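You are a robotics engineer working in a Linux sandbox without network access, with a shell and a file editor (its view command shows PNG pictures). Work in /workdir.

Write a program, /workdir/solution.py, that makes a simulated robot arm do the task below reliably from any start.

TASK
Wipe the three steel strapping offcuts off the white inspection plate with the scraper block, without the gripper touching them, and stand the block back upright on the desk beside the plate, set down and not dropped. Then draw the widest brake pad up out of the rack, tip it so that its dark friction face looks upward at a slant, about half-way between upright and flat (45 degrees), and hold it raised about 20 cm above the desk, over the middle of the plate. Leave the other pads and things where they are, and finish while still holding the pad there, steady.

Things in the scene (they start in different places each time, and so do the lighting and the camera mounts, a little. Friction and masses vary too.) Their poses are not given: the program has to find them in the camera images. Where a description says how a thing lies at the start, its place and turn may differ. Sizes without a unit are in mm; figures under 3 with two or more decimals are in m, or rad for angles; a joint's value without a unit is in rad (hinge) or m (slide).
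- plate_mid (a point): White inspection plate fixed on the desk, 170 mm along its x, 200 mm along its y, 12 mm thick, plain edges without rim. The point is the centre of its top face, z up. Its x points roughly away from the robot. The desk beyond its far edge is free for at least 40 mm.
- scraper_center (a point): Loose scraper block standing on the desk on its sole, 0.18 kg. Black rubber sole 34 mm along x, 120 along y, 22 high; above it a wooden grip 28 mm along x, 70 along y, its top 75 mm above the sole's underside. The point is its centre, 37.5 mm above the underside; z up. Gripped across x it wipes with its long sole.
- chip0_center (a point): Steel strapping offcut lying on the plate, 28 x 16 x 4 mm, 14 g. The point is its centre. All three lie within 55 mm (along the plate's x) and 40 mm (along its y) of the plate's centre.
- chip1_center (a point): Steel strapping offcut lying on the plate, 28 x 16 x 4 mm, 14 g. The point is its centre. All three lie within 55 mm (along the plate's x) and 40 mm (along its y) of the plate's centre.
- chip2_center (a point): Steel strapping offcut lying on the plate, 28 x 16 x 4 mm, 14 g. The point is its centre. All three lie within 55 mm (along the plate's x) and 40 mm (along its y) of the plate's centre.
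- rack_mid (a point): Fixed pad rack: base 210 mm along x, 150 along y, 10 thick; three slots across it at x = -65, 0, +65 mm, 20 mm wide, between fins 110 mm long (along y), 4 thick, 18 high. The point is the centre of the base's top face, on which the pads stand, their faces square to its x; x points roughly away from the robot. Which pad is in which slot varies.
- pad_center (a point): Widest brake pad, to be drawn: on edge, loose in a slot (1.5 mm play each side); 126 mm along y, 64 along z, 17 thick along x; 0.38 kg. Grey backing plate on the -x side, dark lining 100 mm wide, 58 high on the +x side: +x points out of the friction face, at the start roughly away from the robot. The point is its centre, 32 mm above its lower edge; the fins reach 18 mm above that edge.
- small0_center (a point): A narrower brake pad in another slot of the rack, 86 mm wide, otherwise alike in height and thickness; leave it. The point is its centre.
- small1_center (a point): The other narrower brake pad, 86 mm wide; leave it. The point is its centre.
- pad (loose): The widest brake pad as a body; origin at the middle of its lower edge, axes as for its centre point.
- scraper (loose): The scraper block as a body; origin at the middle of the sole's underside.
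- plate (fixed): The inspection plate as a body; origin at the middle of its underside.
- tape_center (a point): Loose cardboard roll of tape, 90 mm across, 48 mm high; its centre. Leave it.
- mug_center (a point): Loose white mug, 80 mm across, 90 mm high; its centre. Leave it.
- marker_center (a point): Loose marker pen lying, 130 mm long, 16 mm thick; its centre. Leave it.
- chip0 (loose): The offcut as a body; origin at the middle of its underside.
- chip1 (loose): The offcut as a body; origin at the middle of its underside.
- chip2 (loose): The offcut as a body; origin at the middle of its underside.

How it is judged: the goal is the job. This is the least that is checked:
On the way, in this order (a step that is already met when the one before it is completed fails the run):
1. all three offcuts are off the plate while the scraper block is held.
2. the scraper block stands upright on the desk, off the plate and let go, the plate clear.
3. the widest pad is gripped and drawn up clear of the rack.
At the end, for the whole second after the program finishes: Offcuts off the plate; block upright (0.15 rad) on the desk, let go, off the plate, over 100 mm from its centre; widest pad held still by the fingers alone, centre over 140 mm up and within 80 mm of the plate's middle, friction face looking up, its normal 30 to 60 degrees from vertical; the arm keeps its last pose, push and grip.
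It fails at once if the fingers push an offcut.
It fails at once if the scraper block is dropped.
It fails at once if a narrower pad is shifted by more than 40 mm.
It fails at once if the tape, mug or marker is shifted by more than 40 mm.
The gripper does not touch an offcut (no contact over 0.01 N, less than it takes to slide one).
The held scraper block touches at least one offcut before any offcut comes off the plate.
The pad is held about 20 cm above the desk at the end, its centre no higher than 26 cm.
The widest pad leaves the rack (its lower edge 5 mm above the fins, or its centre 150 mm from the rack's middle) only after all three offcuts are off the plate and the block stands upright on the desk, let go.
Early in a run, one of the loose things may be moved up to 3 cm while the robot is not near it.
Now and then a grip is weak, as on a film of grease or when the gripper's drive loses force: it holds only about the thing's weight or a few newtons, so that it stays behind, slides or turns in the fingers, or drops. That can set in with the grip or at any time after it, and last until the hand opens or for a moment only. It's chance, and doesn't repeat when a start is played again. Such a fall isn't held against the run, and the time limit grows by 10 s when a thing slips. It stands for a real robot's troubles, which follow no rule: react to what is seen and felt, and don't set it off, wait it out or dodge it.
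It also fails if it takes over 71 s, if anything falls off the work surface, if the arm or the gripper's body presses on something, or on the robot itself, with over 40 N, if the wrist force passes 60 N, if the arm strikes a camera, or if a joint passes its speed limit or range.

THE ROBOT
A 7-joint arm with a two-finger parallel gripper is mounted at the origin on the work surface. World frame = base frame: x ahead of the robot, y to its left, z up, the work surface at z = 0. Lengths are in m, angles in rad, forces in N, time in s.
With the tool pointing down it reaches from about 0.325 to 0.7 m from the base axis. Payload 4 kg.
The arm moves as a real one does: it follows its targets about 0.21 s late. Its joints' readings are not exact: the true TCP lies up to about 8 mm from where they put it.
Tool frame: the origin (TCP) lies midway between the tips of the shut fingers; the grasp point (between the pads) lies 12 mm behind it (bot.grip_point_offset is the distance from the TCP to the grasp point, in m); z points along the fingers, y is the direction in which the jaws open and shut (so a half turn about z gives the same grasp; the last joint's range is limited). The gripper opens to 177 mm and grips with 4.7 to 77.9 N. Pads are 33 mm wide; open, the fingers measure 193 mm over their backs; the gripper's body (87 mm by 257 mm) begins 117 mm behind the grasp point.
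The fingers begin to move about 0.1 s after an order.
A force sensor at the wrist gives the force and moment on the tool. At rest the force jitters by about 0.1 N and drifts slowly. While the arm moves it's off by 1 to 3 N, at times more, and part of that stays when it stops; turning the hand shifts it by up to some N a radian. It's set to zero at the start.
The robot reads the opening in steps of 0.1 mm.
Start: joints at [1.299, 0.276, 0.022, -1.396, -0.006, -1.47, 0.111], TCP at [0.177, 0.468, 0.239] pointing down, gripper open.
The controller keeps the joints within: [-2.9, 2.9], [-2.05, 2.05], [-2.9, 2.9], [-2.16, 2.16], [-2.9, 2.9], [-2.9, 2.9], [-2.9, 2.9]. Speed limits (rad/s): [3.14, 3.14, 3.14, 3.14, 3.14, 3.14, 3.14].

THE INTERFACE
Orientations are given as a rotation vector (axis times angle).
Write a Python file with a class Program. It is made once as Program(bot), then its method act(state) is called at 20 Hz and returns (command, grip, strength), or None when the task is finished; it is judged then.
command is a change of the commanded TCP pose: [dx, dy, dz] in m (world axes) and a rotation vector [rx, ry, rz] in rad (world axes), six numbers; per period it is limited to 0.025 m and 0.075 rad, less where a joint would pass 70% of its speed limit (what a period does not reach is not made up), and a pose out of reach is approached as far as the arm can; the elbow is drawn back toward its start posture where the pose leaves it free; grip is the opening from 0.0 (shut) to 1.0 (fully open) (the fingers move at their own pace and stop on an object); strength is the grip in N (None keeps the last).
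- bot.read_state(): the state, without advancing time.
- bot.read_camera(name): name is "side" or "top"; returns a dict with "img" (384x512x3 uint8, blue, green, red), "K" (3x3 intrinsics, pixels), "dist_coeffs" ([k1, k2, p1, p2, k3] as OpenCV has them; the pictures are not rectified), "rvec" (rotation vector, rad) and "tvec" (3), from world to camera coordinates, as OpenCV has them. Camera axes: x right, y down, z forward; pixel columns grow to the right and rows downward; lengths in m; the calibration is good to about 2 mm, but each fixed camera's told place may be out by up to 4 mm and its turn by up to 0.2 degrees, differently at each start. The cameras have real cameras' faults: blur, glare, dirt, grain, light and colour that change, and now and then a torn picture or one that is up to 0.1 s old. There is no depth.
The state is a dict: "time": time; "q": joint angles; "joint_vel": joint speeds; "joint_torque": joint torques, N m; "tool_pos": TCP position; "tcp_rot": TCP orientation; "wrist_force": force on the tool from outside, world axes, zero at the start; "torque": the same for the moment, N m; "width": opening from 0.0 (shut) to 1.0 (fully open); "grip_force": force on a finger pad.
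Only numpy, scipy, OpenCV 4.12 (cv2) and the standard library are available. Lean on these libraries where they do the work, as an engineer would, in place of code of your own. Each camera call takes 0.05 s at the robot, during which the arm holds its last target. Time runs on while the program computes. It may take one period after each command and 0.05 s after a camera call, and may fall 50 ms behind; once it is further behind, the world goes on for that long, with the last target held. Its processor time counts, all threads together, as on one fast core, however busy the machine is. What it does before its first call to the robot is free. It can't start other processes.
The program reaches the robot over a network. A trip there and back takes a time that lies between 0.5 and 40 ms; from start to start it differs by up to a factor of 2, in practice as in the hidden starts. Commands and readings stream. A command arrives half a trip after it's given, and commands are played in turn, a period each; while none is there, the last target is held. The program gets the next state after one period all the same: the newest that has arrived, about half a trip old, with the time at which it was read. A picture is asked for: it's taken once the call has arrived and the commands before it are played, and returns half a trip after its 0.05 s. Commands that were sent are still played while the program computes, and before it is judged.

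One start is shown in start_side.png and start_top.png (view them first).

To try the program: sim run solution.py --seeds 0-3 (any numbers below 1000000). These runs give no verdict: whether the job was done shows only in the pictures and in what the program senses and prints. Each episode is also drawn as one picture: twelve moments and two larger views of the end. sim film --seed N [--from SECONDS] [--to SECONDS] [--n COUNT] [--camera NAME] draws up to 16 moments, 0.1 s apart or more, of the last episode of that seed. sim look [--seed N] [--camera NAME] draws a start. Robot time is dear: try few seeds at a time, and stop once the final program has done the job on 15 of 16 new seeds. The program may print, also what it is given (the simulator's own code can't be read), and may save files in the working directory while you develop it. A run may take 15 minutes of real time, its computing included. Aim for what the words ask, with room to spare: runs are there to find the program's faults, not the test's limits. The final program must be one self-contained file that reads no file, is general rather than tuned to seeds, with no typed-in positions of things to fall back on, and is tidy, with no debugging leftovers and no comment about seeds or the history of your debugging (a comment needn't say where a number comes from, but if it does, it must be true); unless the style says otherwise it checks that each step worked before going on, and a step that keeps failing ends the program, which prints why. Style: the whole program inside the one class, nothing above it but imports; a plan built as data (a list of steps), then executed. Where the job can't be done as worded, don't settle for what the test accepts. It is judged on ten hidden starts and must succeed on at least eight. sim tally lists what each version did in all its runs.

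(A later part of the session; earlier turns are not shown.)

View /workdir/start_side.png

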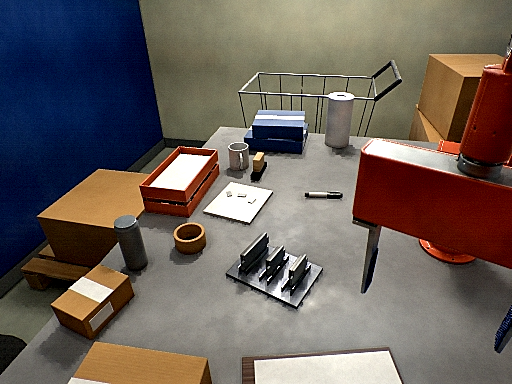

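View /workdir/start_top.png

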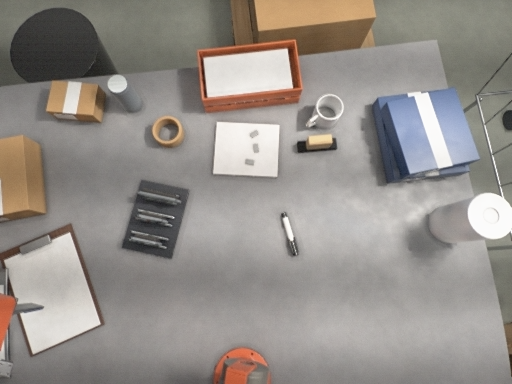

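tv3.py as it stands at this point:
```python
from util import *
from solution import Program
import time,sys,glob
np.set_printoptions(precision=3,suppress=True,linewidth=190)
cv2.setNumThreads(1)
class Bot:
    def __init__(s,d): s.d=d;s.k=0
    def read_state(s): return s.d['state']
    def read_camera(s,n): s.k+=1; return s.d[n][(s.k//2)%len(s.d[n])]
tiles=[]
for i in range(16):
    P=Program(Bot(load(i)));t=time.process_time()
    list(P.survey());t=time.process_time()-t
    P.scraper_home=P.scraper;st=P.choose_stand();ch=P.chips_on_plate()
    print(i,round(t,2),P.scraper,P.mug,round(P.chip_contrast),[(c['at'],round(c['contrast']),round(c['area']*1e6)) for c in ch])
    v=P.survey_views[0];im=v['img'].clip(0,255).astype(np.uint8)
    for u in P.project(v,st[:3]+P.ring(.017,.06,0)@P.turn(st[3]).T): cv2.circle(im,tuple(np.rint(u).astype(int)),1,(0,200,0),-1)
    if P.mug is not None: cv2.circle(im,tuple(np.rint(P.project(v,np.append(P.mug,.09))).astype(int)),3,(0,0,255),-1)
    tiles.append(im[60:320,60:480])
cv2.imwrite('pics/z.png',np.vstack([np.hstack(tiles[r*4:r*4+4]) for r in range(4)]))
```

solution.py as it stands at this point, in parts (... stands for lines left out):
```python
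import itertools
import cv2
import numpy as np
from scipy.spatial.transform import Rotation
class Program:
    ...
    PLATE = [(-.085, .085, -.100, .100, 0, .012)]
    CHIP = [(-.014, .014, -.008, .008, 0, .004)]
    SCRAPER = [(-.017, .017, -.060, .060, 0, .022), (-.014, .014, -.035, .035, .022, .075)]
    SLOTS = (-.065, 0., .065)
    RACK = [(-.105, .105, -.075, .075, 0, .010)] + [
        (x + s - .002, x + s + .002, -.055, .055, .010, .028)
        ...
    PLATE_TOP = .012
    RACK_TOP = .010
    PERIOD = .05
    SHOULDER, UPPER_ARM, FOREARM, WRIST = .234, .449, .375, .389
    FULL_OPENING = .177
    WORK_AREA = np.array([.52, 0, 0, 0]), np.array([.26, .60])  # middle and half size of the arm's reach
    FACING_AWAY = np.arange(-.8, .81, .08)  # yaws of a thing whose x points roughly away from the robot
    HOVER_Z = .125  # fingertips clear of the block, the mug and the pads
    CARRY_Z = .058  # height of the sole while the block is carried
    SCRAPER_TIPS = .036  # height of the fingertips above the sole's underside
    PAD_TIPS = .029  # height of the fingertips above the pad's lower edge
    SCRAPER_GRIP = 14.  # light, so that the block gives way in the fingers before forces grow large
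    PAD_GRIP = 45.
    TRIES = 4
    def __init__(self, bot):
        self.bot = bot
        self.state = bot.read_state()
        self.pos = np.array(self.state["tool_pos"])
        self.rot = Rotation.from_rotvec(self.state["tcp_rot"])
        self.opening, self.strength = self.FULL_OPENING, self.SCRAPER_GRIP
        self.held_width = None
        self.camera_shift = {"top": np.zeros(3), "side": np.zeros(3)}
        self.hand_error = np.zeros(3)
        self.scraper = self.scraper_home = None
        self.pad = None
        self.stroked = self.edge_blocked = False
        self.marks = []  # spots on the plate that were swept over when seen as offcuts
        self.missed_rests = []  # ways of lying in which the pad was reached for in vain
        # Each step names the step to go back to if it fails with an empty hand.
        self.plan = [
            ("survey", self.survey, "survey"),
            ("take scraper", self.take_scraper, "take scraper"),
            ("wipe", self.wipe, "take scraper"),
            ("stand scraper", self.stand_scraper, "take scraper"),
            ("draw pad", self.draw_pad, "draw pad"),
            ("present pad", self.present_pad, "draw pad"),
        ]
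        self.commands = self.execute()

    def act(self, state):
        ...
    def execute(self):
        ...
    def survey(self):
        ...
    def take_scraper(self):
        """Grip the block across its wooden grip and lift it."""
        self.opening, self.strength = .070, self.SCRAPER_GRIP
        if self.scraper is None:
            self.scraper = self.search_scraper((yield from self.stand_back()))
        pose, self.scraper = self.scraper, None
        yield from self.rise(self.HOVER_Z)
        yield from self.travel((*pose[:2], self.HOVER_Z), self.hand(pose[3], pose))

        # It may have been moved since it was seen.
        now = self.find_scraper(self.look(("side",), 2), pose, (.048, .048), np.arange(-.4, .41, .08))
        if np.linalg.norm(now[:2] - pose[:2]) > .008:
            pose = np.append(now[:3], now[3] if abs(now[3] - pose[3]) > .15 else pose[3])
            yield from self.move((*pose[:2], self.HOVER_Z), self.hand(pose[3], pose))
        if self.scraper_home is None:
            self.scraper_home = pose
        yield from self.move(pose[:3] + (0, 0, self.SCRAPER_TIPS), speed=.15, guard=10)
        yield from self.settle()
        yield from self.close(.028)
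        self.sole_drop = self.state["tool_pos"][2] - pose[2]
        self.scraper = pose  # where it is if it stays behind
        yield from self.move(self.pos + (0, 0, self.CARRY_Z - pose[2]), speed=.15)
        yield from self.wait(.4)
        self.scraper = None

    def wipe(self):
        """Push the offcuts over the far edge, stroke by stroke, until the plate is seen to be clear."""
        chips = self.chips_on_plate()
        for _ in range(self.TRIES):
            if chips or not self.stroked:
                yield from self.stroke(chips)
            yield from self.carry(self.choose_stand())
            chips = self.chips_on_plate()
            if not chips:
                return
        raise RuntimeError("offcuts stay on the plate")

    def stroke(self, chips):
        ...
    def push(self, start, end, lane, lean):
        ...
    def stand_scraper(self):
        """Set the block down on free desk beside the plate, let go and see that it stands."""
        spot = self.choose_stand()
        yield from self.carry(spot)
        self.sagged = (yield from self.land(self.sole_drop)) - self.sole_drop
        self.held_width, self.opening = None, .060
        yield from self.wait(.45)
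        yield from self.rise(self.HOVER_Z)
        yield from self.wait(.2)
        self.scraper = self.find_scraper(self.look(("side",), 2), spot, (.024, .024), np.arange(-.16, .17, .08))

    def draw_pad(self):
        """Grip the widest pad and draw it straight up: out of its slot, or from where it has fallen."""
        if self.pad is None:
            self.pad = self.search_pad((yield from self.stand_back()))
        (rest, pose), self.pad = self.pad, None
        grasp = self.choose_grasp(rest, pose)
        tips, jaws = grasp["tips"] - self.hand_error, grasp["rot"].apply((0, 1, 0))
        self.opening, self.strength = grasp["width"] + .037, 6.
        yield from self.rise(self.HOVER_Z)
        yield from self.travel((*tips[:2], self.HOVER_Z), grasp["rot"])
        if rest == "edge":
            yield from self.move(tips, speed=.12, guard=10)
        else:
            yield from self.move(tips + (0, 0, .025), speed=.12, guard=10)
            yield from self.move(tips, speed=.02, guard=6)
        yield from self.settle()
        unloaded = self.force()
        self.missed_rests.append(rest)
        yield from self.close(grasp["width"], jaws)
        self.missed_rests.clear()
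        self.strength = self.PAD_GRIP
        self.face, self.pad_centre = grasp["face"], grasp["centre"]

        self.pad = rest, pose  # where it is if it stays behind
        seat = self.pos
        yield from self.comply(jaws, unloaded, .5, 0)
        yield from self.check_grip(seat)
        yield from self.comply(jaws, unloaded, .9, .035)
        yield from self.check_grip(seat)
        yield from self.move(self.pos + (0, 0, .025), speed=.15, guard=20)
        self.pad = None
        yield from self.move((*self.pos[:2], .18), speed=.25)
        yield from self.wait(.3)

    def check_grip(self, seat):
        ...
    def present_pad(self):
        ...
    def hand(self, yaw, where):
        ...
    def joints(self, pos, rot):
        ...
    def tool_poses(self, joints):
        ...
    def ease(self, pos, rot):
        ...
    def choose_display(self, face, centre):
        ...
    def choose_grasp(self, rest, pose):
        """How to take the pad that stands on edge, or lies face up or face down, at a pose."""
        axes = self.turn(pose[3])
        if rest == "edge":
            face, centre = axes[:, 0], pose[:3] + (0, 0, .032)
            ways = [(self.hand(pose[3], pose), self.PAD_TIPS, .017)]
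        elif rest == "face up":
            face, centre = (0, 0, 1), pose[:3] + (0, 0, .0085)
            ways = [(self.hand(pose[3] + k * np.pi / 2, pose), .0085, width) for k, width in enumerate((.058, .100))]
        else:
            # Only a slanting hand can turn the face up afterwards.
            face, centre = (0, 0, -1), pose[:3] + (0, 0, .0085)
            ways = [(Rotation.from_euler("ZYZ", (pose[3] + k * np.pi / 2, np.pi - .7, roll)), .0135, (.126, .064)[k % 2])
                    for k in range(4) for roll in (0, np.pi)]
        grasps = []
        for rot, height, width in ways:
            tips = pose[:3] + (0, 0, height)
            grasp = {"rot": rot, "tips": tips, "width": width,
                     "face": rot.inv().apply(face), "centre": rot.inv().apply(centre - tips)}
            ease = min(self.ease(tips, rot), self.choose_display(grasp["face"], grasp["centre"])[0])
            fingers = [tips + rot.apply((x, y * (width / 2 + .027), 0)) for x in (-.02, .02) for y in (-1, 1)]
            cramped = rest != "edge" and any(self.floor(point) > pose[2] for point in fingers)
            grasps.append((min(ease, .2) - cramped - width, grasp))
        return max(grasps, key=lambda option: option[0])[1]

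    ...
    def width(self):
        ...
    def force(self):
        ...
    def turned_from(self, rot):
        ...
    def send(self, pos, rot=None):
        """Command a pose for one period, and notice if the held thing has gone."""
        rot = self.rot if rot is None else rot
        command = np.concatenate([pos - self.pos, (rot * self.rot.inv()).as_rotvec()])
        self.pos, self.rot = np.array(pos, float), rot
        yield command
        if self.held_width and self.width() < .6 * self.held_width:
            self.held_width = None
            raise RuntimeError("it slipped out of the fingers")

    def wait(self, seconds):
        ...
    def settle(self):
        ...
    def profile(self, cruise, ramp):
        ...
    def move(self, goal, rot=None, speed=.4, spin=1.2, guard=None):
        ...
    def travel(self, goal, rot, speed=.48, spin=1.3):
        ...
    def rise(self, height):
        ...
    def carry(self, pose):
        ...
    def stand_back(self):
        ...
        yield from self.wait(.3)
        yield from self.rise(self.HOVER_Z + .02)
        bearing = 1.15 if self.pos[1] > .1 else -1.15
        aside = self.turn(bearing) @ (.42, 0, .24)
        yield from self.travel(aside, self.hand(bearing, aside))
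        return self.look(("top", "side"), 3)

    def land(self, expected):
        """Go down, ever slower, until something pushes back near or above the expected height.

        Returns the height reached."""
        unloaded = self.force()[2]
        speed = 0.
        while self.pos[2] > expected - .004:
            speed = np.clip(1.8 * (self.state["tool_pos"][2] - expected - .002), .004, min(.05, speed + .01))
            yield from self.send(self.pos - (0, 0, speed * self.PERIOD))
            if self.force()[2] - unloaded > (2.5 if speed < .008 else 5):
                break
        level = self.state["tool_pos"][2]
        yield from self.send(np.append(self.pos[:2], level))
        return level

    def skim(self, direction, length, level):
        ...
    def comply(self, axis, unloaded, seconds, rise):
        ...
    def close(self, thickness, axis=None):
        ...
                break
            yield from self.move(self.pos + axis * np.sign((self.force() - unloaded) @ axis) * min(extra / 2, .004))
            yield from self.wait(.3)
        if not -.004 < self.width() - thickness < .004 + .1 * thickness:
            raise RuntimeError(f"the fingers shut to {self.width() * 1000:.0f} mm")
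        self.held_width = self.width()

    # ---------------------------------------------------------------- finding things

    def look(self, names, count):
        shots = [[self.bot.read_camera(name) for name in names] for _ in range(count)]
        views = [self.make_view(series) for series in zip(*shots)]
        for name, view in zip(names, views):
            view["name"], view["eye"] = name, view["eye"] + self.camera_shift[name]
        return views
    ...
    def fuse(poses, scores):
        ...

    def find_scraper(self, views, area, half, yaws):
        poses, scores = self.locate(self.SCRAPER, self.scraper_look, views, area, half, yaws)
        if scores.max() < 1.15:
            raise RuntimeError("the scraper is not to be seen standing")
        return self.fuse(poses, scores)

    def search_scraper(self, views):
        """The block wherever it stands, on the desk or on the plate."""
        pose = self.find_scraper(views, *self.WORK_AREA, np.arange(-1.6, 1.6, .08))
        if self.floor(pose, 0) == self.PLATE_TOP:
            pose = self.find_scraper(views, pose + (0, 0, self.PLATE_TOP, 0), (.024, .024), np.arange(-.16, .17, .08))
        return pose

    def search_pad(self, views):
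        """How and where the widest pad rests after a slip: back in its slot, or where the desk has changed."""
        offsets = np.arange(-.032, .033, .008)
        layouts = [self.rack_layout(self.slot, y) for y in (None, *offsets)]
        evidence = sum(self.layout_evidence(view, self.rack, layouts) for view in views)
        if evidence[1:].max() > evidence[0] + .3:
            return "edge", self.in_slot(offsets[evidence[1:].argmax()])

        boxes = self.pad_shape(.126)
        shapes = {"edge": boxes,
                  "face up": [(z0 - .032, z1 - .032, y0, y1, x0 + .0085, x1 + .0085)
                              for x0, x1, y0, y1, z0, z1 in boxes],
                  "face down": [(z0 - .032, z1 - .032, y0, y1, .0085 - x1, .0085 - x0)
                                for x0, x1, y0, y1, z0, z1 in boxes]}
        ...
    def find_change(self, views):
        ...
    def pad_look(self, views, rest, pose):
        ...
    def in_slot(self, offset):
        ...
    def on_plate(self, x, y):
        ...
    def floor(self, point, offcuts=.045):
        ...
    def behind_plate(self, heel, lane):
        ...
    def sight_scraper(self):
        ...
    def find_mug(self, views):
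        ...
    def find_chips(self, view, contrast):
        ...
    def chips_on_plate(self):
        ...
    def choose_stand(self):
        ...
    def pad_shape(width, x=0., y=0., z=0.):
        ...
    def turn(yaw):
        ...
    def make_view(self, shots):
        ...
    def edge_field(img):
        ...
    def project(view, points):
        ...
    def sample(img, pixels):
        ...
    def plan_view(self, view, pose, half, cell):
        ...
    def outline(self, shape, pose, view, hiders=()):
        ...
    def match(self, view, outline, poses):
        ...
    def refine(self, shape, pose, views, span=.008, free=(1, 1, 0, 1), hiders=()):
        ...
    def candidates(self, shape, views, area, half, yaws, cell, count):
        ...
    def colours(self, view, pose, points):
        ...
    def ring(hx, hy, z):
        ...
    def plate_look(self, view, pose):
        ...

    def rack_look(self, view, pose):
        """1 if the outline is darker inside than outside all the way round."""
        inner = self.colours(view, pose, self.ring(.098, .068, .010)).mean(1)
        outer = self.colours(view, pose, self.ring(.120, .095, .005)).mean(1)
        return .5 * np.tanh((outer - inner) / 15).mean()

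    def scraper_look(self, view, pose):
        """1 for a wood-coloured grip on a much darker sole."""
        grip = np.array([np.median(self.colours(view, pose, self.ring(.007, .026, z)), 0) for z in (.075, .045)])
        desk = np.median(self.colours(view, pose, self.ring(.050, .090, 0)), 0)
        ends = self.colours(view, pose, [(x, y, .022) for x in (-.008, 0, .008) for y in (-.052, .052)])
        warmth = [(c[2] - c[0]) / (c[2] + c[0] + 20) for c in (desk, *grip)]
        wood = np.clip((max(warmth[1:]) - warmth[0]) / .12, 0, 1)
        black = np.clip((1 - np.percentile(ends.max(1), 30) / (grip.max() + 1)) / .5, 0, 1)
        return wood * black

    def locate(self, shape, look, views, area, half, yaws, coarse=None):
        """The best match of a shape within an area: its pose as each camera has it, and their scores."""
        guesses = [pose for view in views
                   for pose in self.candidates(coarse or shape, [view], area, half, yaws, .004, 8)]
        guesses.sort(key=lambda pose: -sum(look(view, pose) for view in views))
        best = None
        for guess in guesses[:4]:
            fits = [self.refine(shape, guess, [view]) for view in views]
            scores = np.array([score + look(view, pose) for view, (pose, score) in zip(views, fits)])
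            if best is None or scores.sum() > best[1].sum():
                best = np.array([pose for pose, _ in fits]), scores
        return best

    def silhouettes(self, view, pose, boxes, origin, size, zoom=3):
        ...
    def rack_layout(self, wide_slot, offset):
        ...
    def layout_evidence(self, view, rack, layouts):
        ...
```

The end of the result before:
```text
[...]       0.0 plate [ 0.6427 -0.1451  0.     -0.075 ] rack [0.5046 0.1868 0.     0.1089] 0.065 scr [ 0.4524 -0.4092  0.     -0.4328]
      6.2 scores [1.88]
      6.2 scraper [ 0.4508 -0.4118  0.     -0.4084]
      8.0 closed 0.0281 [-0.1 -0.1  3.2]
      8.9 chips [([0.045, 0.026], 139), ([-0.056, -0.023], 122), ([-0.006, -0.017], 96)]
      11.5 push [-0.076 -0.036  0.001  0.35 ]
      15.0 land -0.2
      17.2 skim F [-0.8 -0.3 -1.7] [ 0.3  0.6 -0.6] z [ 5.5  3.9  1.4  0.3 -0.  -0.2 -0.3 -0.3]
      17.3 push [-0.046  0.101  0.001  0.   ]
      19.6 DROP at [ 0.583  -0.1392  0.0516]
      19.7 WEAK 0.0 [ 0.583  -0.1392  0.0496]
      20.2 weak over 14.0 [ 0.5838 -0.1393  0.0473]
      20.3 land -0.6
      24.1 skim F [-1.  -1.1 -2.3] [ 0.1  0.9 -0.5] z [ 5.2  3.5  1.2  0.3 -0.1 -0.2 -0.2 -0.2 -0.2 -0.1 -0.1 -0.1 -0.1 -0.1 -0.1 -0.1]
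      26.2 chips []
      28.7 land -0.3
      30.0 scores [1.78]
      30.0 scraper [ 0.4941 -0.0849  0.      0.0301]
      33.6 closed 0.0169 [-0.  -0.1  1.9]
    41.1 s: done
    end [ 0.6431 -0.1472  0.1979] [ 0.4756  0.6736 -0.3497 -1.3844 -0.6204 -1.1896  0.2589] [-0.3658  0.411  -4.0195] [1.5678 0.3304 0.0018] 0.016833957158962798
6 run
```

```bash
cd /workdir; python3 - <<'E'
import pickle,numpy as np,cv2
rows=[]
for tag,t in (('560682',22.6),('117217',22.1)):
    _,shots,_=pickle.load(open('data/r%s.pkl'%tag,'rb'))
    rows.append(np.hstack([cv2.resize(np.mean([c['img'] for u,n,c in shots if abs(u-t)<.1 and n==k],0).astype(np.uint8),None,fx=1.8,fy=1.8,interpolation=cv2.INTER_CUBIC) for k in ('top','side')]))
cv2.imwrite('pics/z2.png',np.vstack(rows))
E
```

View /workdir/pics/z2.png

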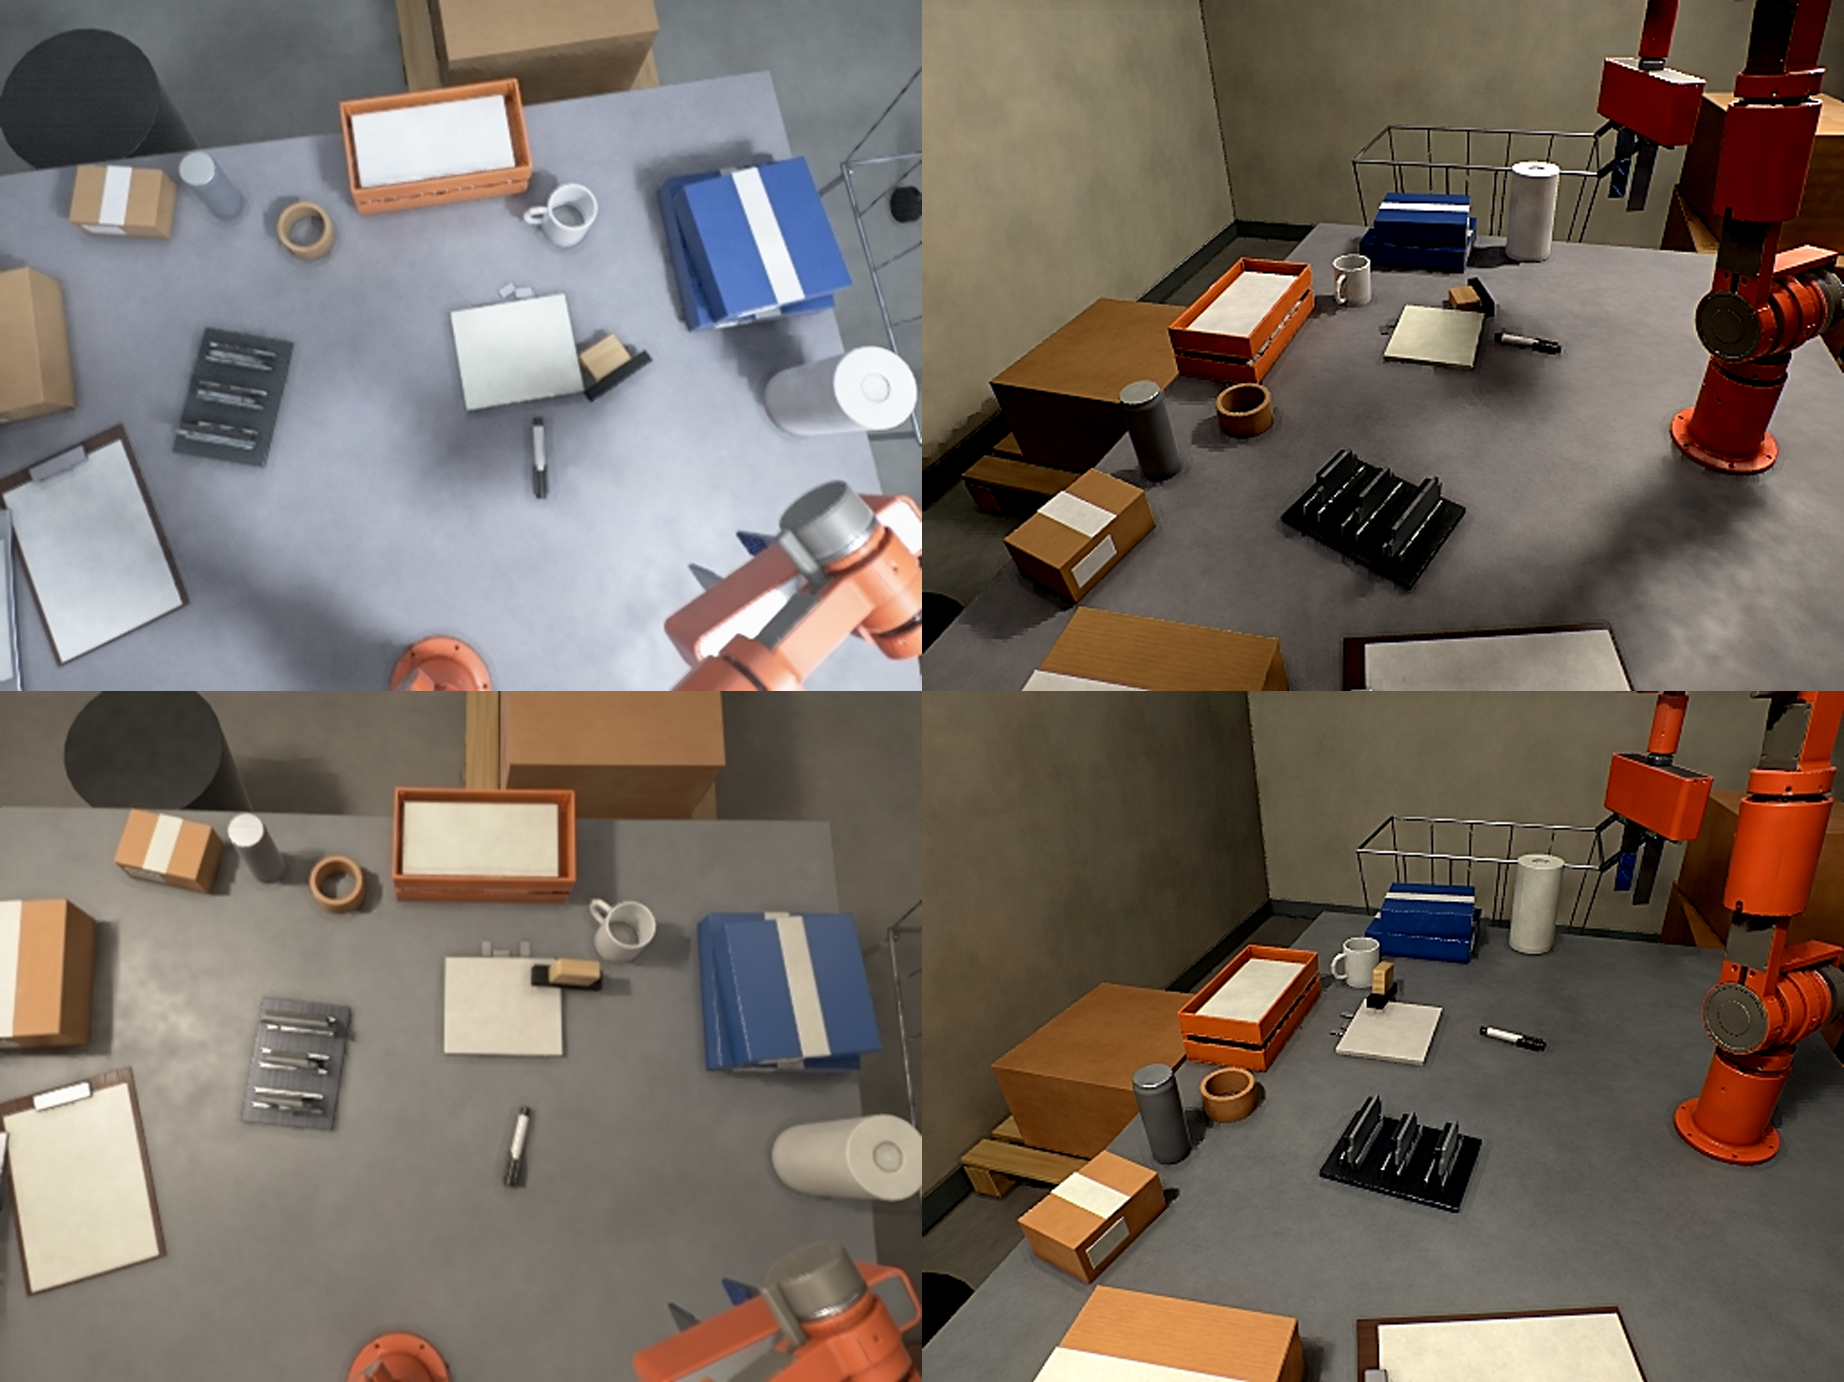

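```bash
cd /workdir; cat > e5.py <<'E'
exec(open('ed.py').read())
rep('''    SLOTS = (''','''    TOPPLED = [(-.048, -.026, -.060, .060, 0, .034), (-.026, .027, -.035, .035, .003, .031)]  # its top toward +x
    SLOTS = (''')
i=s.index("        self.opening, self.strength = .070");j=s.index("        yield from self.move(pose[:3] + (0, 0, self.SCRAPER_TIPS)")
s=s[:i]+'''        pose, self.scraper = self.scraper, None
        just_seen = pose is None
        if just_seen:
            upright, pose = self.search_scraper((yield from self.stand_back()))
            if not upright:
                pose, just_seen = (yield from self.right_scraper(pose)), False
        self.opening, self.strength = .070, self.SCRAPER_GRIP
        yield from self.rise(self.HOVER_Z)
        yield from self.travel((*pose[:2], self.HOVER_Z), self.hand(pose[3], pose))
        self.last_seen = pose
        if not just_seen:
            now = self.find_scraper(self.look(("side",), 2), pose, (.048, .048), np.arange(-.4, .41, .08))
            if np.linalg.norm(now[:2] - pose[:2]) > .008:
                pose = np.append(now[:3], now[3] if abs(now[3] - pose[3]) > .15 else pose[3])
                yield from self.move((*pose[:2], self.HOVER_Z), self.hand(pose[3], pose))
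        if self.scraper_home is None:
            self.scraper_home = pose
'''+s[j:]
rep('''    def wipe(self):''','''    def right_scraper(self, pose):
        """Take the toppled block by the ends of its grip with a slanting hand and stand it up. Returns its pose."""
        tips = pose[:3] + (0, 0, .014)
        ways = []
        for pitch, roll, spot, yaw in itertools.product((.8, .6, .4), (0, np.pi), (self.choose_stand(), self.scraper_home),
                                                        np.add.outer((0, np.pi), (0, -.5, .5)).ravel()):
            take = Rotation.from_euler("ZYZ", (pose[3], np.pi + pitch, roll))
            put = Rotation.from_euler("ZYZ", (spot[3] + yaw, -np.pi / 2, -pose[3])) * take
            ease = min(self.ease(tips, take), self.ease(spot[:3] + (0, 0, .048), put), .25)
            ways.append((ease + .2 * pitch - .1 * abs(np.sin(yaw)), ease, take, put, spot + (0, 0, 0, np.arctan(np.tan(yaw)))))
        _, ease, take, put, spot = max(ways, key=lambda way: way[0])
        if ease < 0:
            raise RuntimeError("the toppled scraper is out of reach")
        self.opening, self.strength = .105, 2 * self.SCRAPER_GRIP
        yield from self.travel((*tips[:2], self.HOVER_Z), take)
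        yield from self.reach_down(tips)
        yield from self.close(.070)
        yield from self.rise(.17)
        yield from self.travel((*spot[:2], .14), put)
        yield from self.move((*spot[:2], .075), speed=.15, guard=8)
        yield from self.land(.045)
        yield from self.let_go(.100)
        return spot

    def wipe(self):''')
rep('''        self.held_width, self.opening = None, .060
        yield from self.wait(.45)
        yield from self.rise(self.HOVER_Z)
''','''        yield from self.let_go(.060)
''')
rep('''    # ---------------------------------------------------------------- finding things
''','''    def let_go(self, opening):
        self.held_width, self.opening = None, opening
        yield from self.wait(.45)
        yield from self.rise(self.HOVER_Z)

    # ---------------------------------------------------------------- finding things
''')
rep('''        if rest == "edge":
            yield from self.move(tips, speed=.12, guard=10)
        else:
            yield from self.move(tips + (0, 0, .025), speed=.12, guard=10)
            yield from self.move(tips, speed=.02, guard=6)
        yield from self.settle()
''','''        yield from self.reach_down(tips)
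''')
rep('''        yield from self.move(pose[:3] + (0, 0, self.SCRAPER_TIPS), speed=.15, guard=10)
        yield from self.settle()
''','''        yield from self.reach_down(pose[:3] + (0, 0, self.SCRAPER_TIPS))
''')
rep('''    def land(self''','''    def reach_down(self, tips):
        """Lower the open fingers around a thing, slowly at the last if they go close to the desk."""
        if tips[2] < .03:
            yield from self.move(tips + (0, 0, .025), speed=.12, guard=10)
        yield from self.move(tips, speed=.02 if tips[2] < .03 else .12, guard=8)
        yield from self.settle()

    def land(self''')
rep('''        if self.held_width and self.width() < .6 * self.held_width:
''','''        if self.held_width:
            self.last_seen = np.array(self.state["tool_pos"])
        if self.held_width and self.width() < .6 * self.held_width:
''')
func('search_scraper','''
    def search_scraper(self, views):
        """Whether the block is upright, and its pose, on the desk or the plate near where it was lost."""
        found = []
        for shape, look, turns in ((self.SCRAPER, self.scraper_look, 1), (self.TOPPLED, self.toppled_look, 2)):
            area = np.array([*self.last_seen[:2], 0, -np.pi / 2])
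            poses, scores = self.locate(shape, look, views, area, (.18, .18), np.arange(0, turns * np.pi, .1))
            if self.floor(poses[0], 0) == self.PLATE_TOP:
                poses, scores = self.locate(shape, look, views, poses[0] + (0, 0, self.PLATE_TOP, 0), (.024, .024),
                                            np.arange(-.2, .21, .1))
            found.append((scores.mean(), shape is self.SCRAPER, self.fuse(poses, scores)))
        score, upright, pose = max(found, key=lambda fit: fit[0])
        if score < 1.:
            raise RuntimeError("the scraper is not to be seen")
        return upright, pose
''')
func('scraper_look','''
    def scraper_look(self, view, pose):
        grip = [self.ring(.007, .026, z) for z in (.075, .045)]
        return self.wood_on_black(view, pose, grip, list(itertools.product((-.008, 0, .008), (-.052, .052), [.022])))

    def toppled_look(self, view, pose):
        grip = [self.ring(.015, .026, z) for z in (.031, .017)]
        return self.wood_on_black(view, pose, grip, list(itertools.product([-.038], (-.05, -.02, .02, .05), [.028])))

    def wood_on_black(self, view, pose, grip_points, sole_points):
        """1 for a wood-coloured grip on a much darker sole."""
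        grip = np.array([np.median(self.colours(view, pose, points), 0) for points in grip_points])
        desk = np.median(self.colours(view, pose, self.ring(.060, .090, 0)), 0)
        sole = np.percentile(self.colours(view, pose, sole_points).max(1), 30)
        warmth = [(c[2] - c[0]) / (c[2] + c[0] + 20) for c in (desk, *grip)]
        wood = np.clip((max(warmth[1:]) - warmth[0]) / .12, 0, 1)
        return wood * np.clip((1 - sole / (grip.max() + 1)) / .5, 0, 1)
''')
rep("        if scores.max() < 1.15:\n","        if scores.max() < 1.1 or scores.mean() < .95:\n")
rep("self.scraper = self.scraper_home = None","self.scraper = self.scraper_home = None\n        self.last_seen = None  # where the thing being handled was last seen or felt")
save()
t=open('tail.txt').read()+'''    def search_scraper(s,*a):
        r=super().search_scraper(*a); s.p('search',r); return r
'''
open('tail.txt','w').write(t)
E
python3 e5.py; OMP_NUM_THREADS=1 python3 tv3.py | cut -c1-60
cat > drop2.txt <<'E'

Base2=Program
class Program(Base2):
    once=False
    def stroke(s,chips):
        if not s.once:
            s.once=True
            sg=1 if s.plate[0]>.58 else -1
            r=s.rot
            yield from s.move(s.pos+(0,0,-.02),Rotation.from_rotvec(r.apply((.75*sg,0,0)))*r)
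            yield from s.wait(.4)
            s.opening=.06;s.held_width=None
            yield from s.wait(.6)
            raise RuntimeError('forced')
        yield from super().stroke(chips)
E
cat solution.py tail.txt drop2.txt > dev2.py; sim run dev2.py --seeds 20-23 | grep -v  -e printed -e sight -e skim -e ' 0.0 sc'
```

```text
seed 20: stopped at 17.77 s: the arm or the gripper's body pressed on something with over 40 N (17.77 s, 0.95 s of it while the program computed)
  peaks (forces smoothed over 0.04 s; joint_speed as a share of its limit): {'wrist_N': 53.89, 'joint_speed': 0.69}
    log 278787
      0.0 plate [ 0.5013 -0.2074  0.      0.015 ] rack [ 0.496   0.2721  0.     -0.3254] -0.065 scr [ 0.5672 -0.4098  0.      0.0717]
      5.8 scores [1.85]
      5.8 scraper [ 0.5663 -0.4361  0.      0.0722]
      8.1 closed 0.028 [-1.5 -0.8  1.3]
      9.0 chips [([0.005, -0.007], 161), ([0.049, -0.035], 157), ([-0.047, -0.035], 142)]
    11.2 s: 'wipe' failed: forced
seed 21: ran (58.37 s, 1.59 s of it while the program computed)
  peaks (forces smoothed over 0.04 s; joint_speed as a share of its limit): {'wrist_N': 7.8, 'joint_speed': 0.5}
    log 458061
      0.0 plate [ 0.5989 -0.1179  0.     -0.248 ] rack [ 0.4185  0.1456  0.     -0.5991] 0.065 scr [ 0.447  -0.2776  0.      0.0451]
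      5.7 scores [1.82]
      5.7 scraper [ 0.4677 -0.3045  0.      0.1384]
      7.9 closed 0.028 [-0.7  1.3  3.5]
      8.9 chips [([0.054, -0.026], 163), ([-0.043, 0.032], 155), ([0.009, 0.01], 154)]
    11.0 s: 'wipe' failed: forced
      14.7 scores [0.56 1.48]
      14.7 scores [2.17 1.98]
      14.7 search (False, array([ 0.3668, -0.3013,  0.    ,  3.2615]))
      20.4 closed 0.0697 [ 1.3 -1.3 -0.3]
      26.1 land 6.7
      30.6 scores [1.83]
      30.6 scraper [ 0.469  -0.3036  0.      0.5156]
      32.5 closed 0.028 [0.5 1.7 2.5]
      33.4 chips [([0.054, -0.026], 165), ([0.009, 0.009], 157), ([-0.043, 0.032], 154)]
      35.2 push [-0.062  0.101  0.003  0.   ]
      37.5 land 0.1
      43.8 chips []
      46.3 land -0.1
      47.5 scores [1.69]
      47.5 scraper [ 0.4693 -0.3054  0.      0.1225]
      51.2 closed 0.0169 [0.4 0.  2.1]
    57.0 s: done
    end [ 0.5994 -0.12    0.1978] [ 0.5334  0.5646 -0.2972 -1.5496 -0.6839 -1.1902  0.3597] [ 0.426  -1.8953 -2.9871] [1.4463 0.3491 0.0579] 0.016833957158962798
seed 22: stopped at 23.37 s: the arm or the gripper's body pressed on something with over 40 N (23.37 s, 1.66 s of it while the program computed)
  peaks (forces smoothed over 0.04 s; joint_speed as a share of its limit): {'wrist_N': 46.11, 'joint_speed': 0.63}
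    log 444323
      0.0 plate [ 0.6604 -0.0161  0.      0.0918] rack [0.6135 0.3388 0.     0.078 ] -0.065 scr [ 0.5351 -0.3564  0.      0.2443]
      5.8 scores [1.97]
      5.8 scraper [ 0.5361 -0.3585  0.      0.2364]
      8.1 closed 0.0281 [ 0.6 -0.6  2.1]
      9.0 chips [([-0.003, 0.001], 140), ([0.054, -0.015], 139), ([-0.048, 0.034], 126)]
    11.2 s: 'wipe' failed: forced
      14.8 scores [0.4  1.47]
      14.8 scores [1.99 1.92]
      14.8 search (False, array([ 0.4346, -0.3947,  0.    ,  3.3394]))
      21.7 closed 0.07 [ 0.7  1.9 -1.5]
seed 23: stopped at 17.54 s: the arm or the gripper's body pressed on something with over 40 N (17.54 s, 0.92 s of it while the program computed)
  peaks (forces smoothed over 0.04 s; joint_speed as a share of its limit): {'wrist_N': 40.26, 'joint_speed': 0.69}
    log 282989
      0.0 plate [ 0.5472  0.0401  0.     -0.2324] rack [0.4122 0.3076 0.     0.4003] 0.065 scr [ 0.456  -0.2483  0.      0.1381]
      5.6 scores [1.9]
      5.6 scraper [ 0.4663 -0.2709  0.      0.1057]
      7.8 closed 0.028 [-0.8  2.   2.6]
      8.8 chips [([0.043, 0.001], 103), ([0.005, -0.002], 101), ([-0.048, 0.034], 86)]
    10.9 s: 'wipe' failed: forced
seed 20 drawn, picture: /workdir/pics/film_55_20.png
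seed 21 drawn, picture: /workdir/pics/film_55_21.png
seed 22 drawn, picture: /workdir/pics/film_55_22.png
seed 23 drawn, picture: /workdir/pics/film_55_23.png
4 run
Traceback (most recent call last):
  File "/workdir/tv3.py", line 15, in <module>
    print(i,round(t,2),P.scraper,P.mug,round(P.chip_contrast),[(c['at'],round(c['contrast']),round(c['area']*1e6)) for c in ch])
                                                                                                   ~^^^^^^^^
KeyError: 'area'
```

View /workdir/pics/film_55_23.png

View /workdir/pics/film_55_22.png

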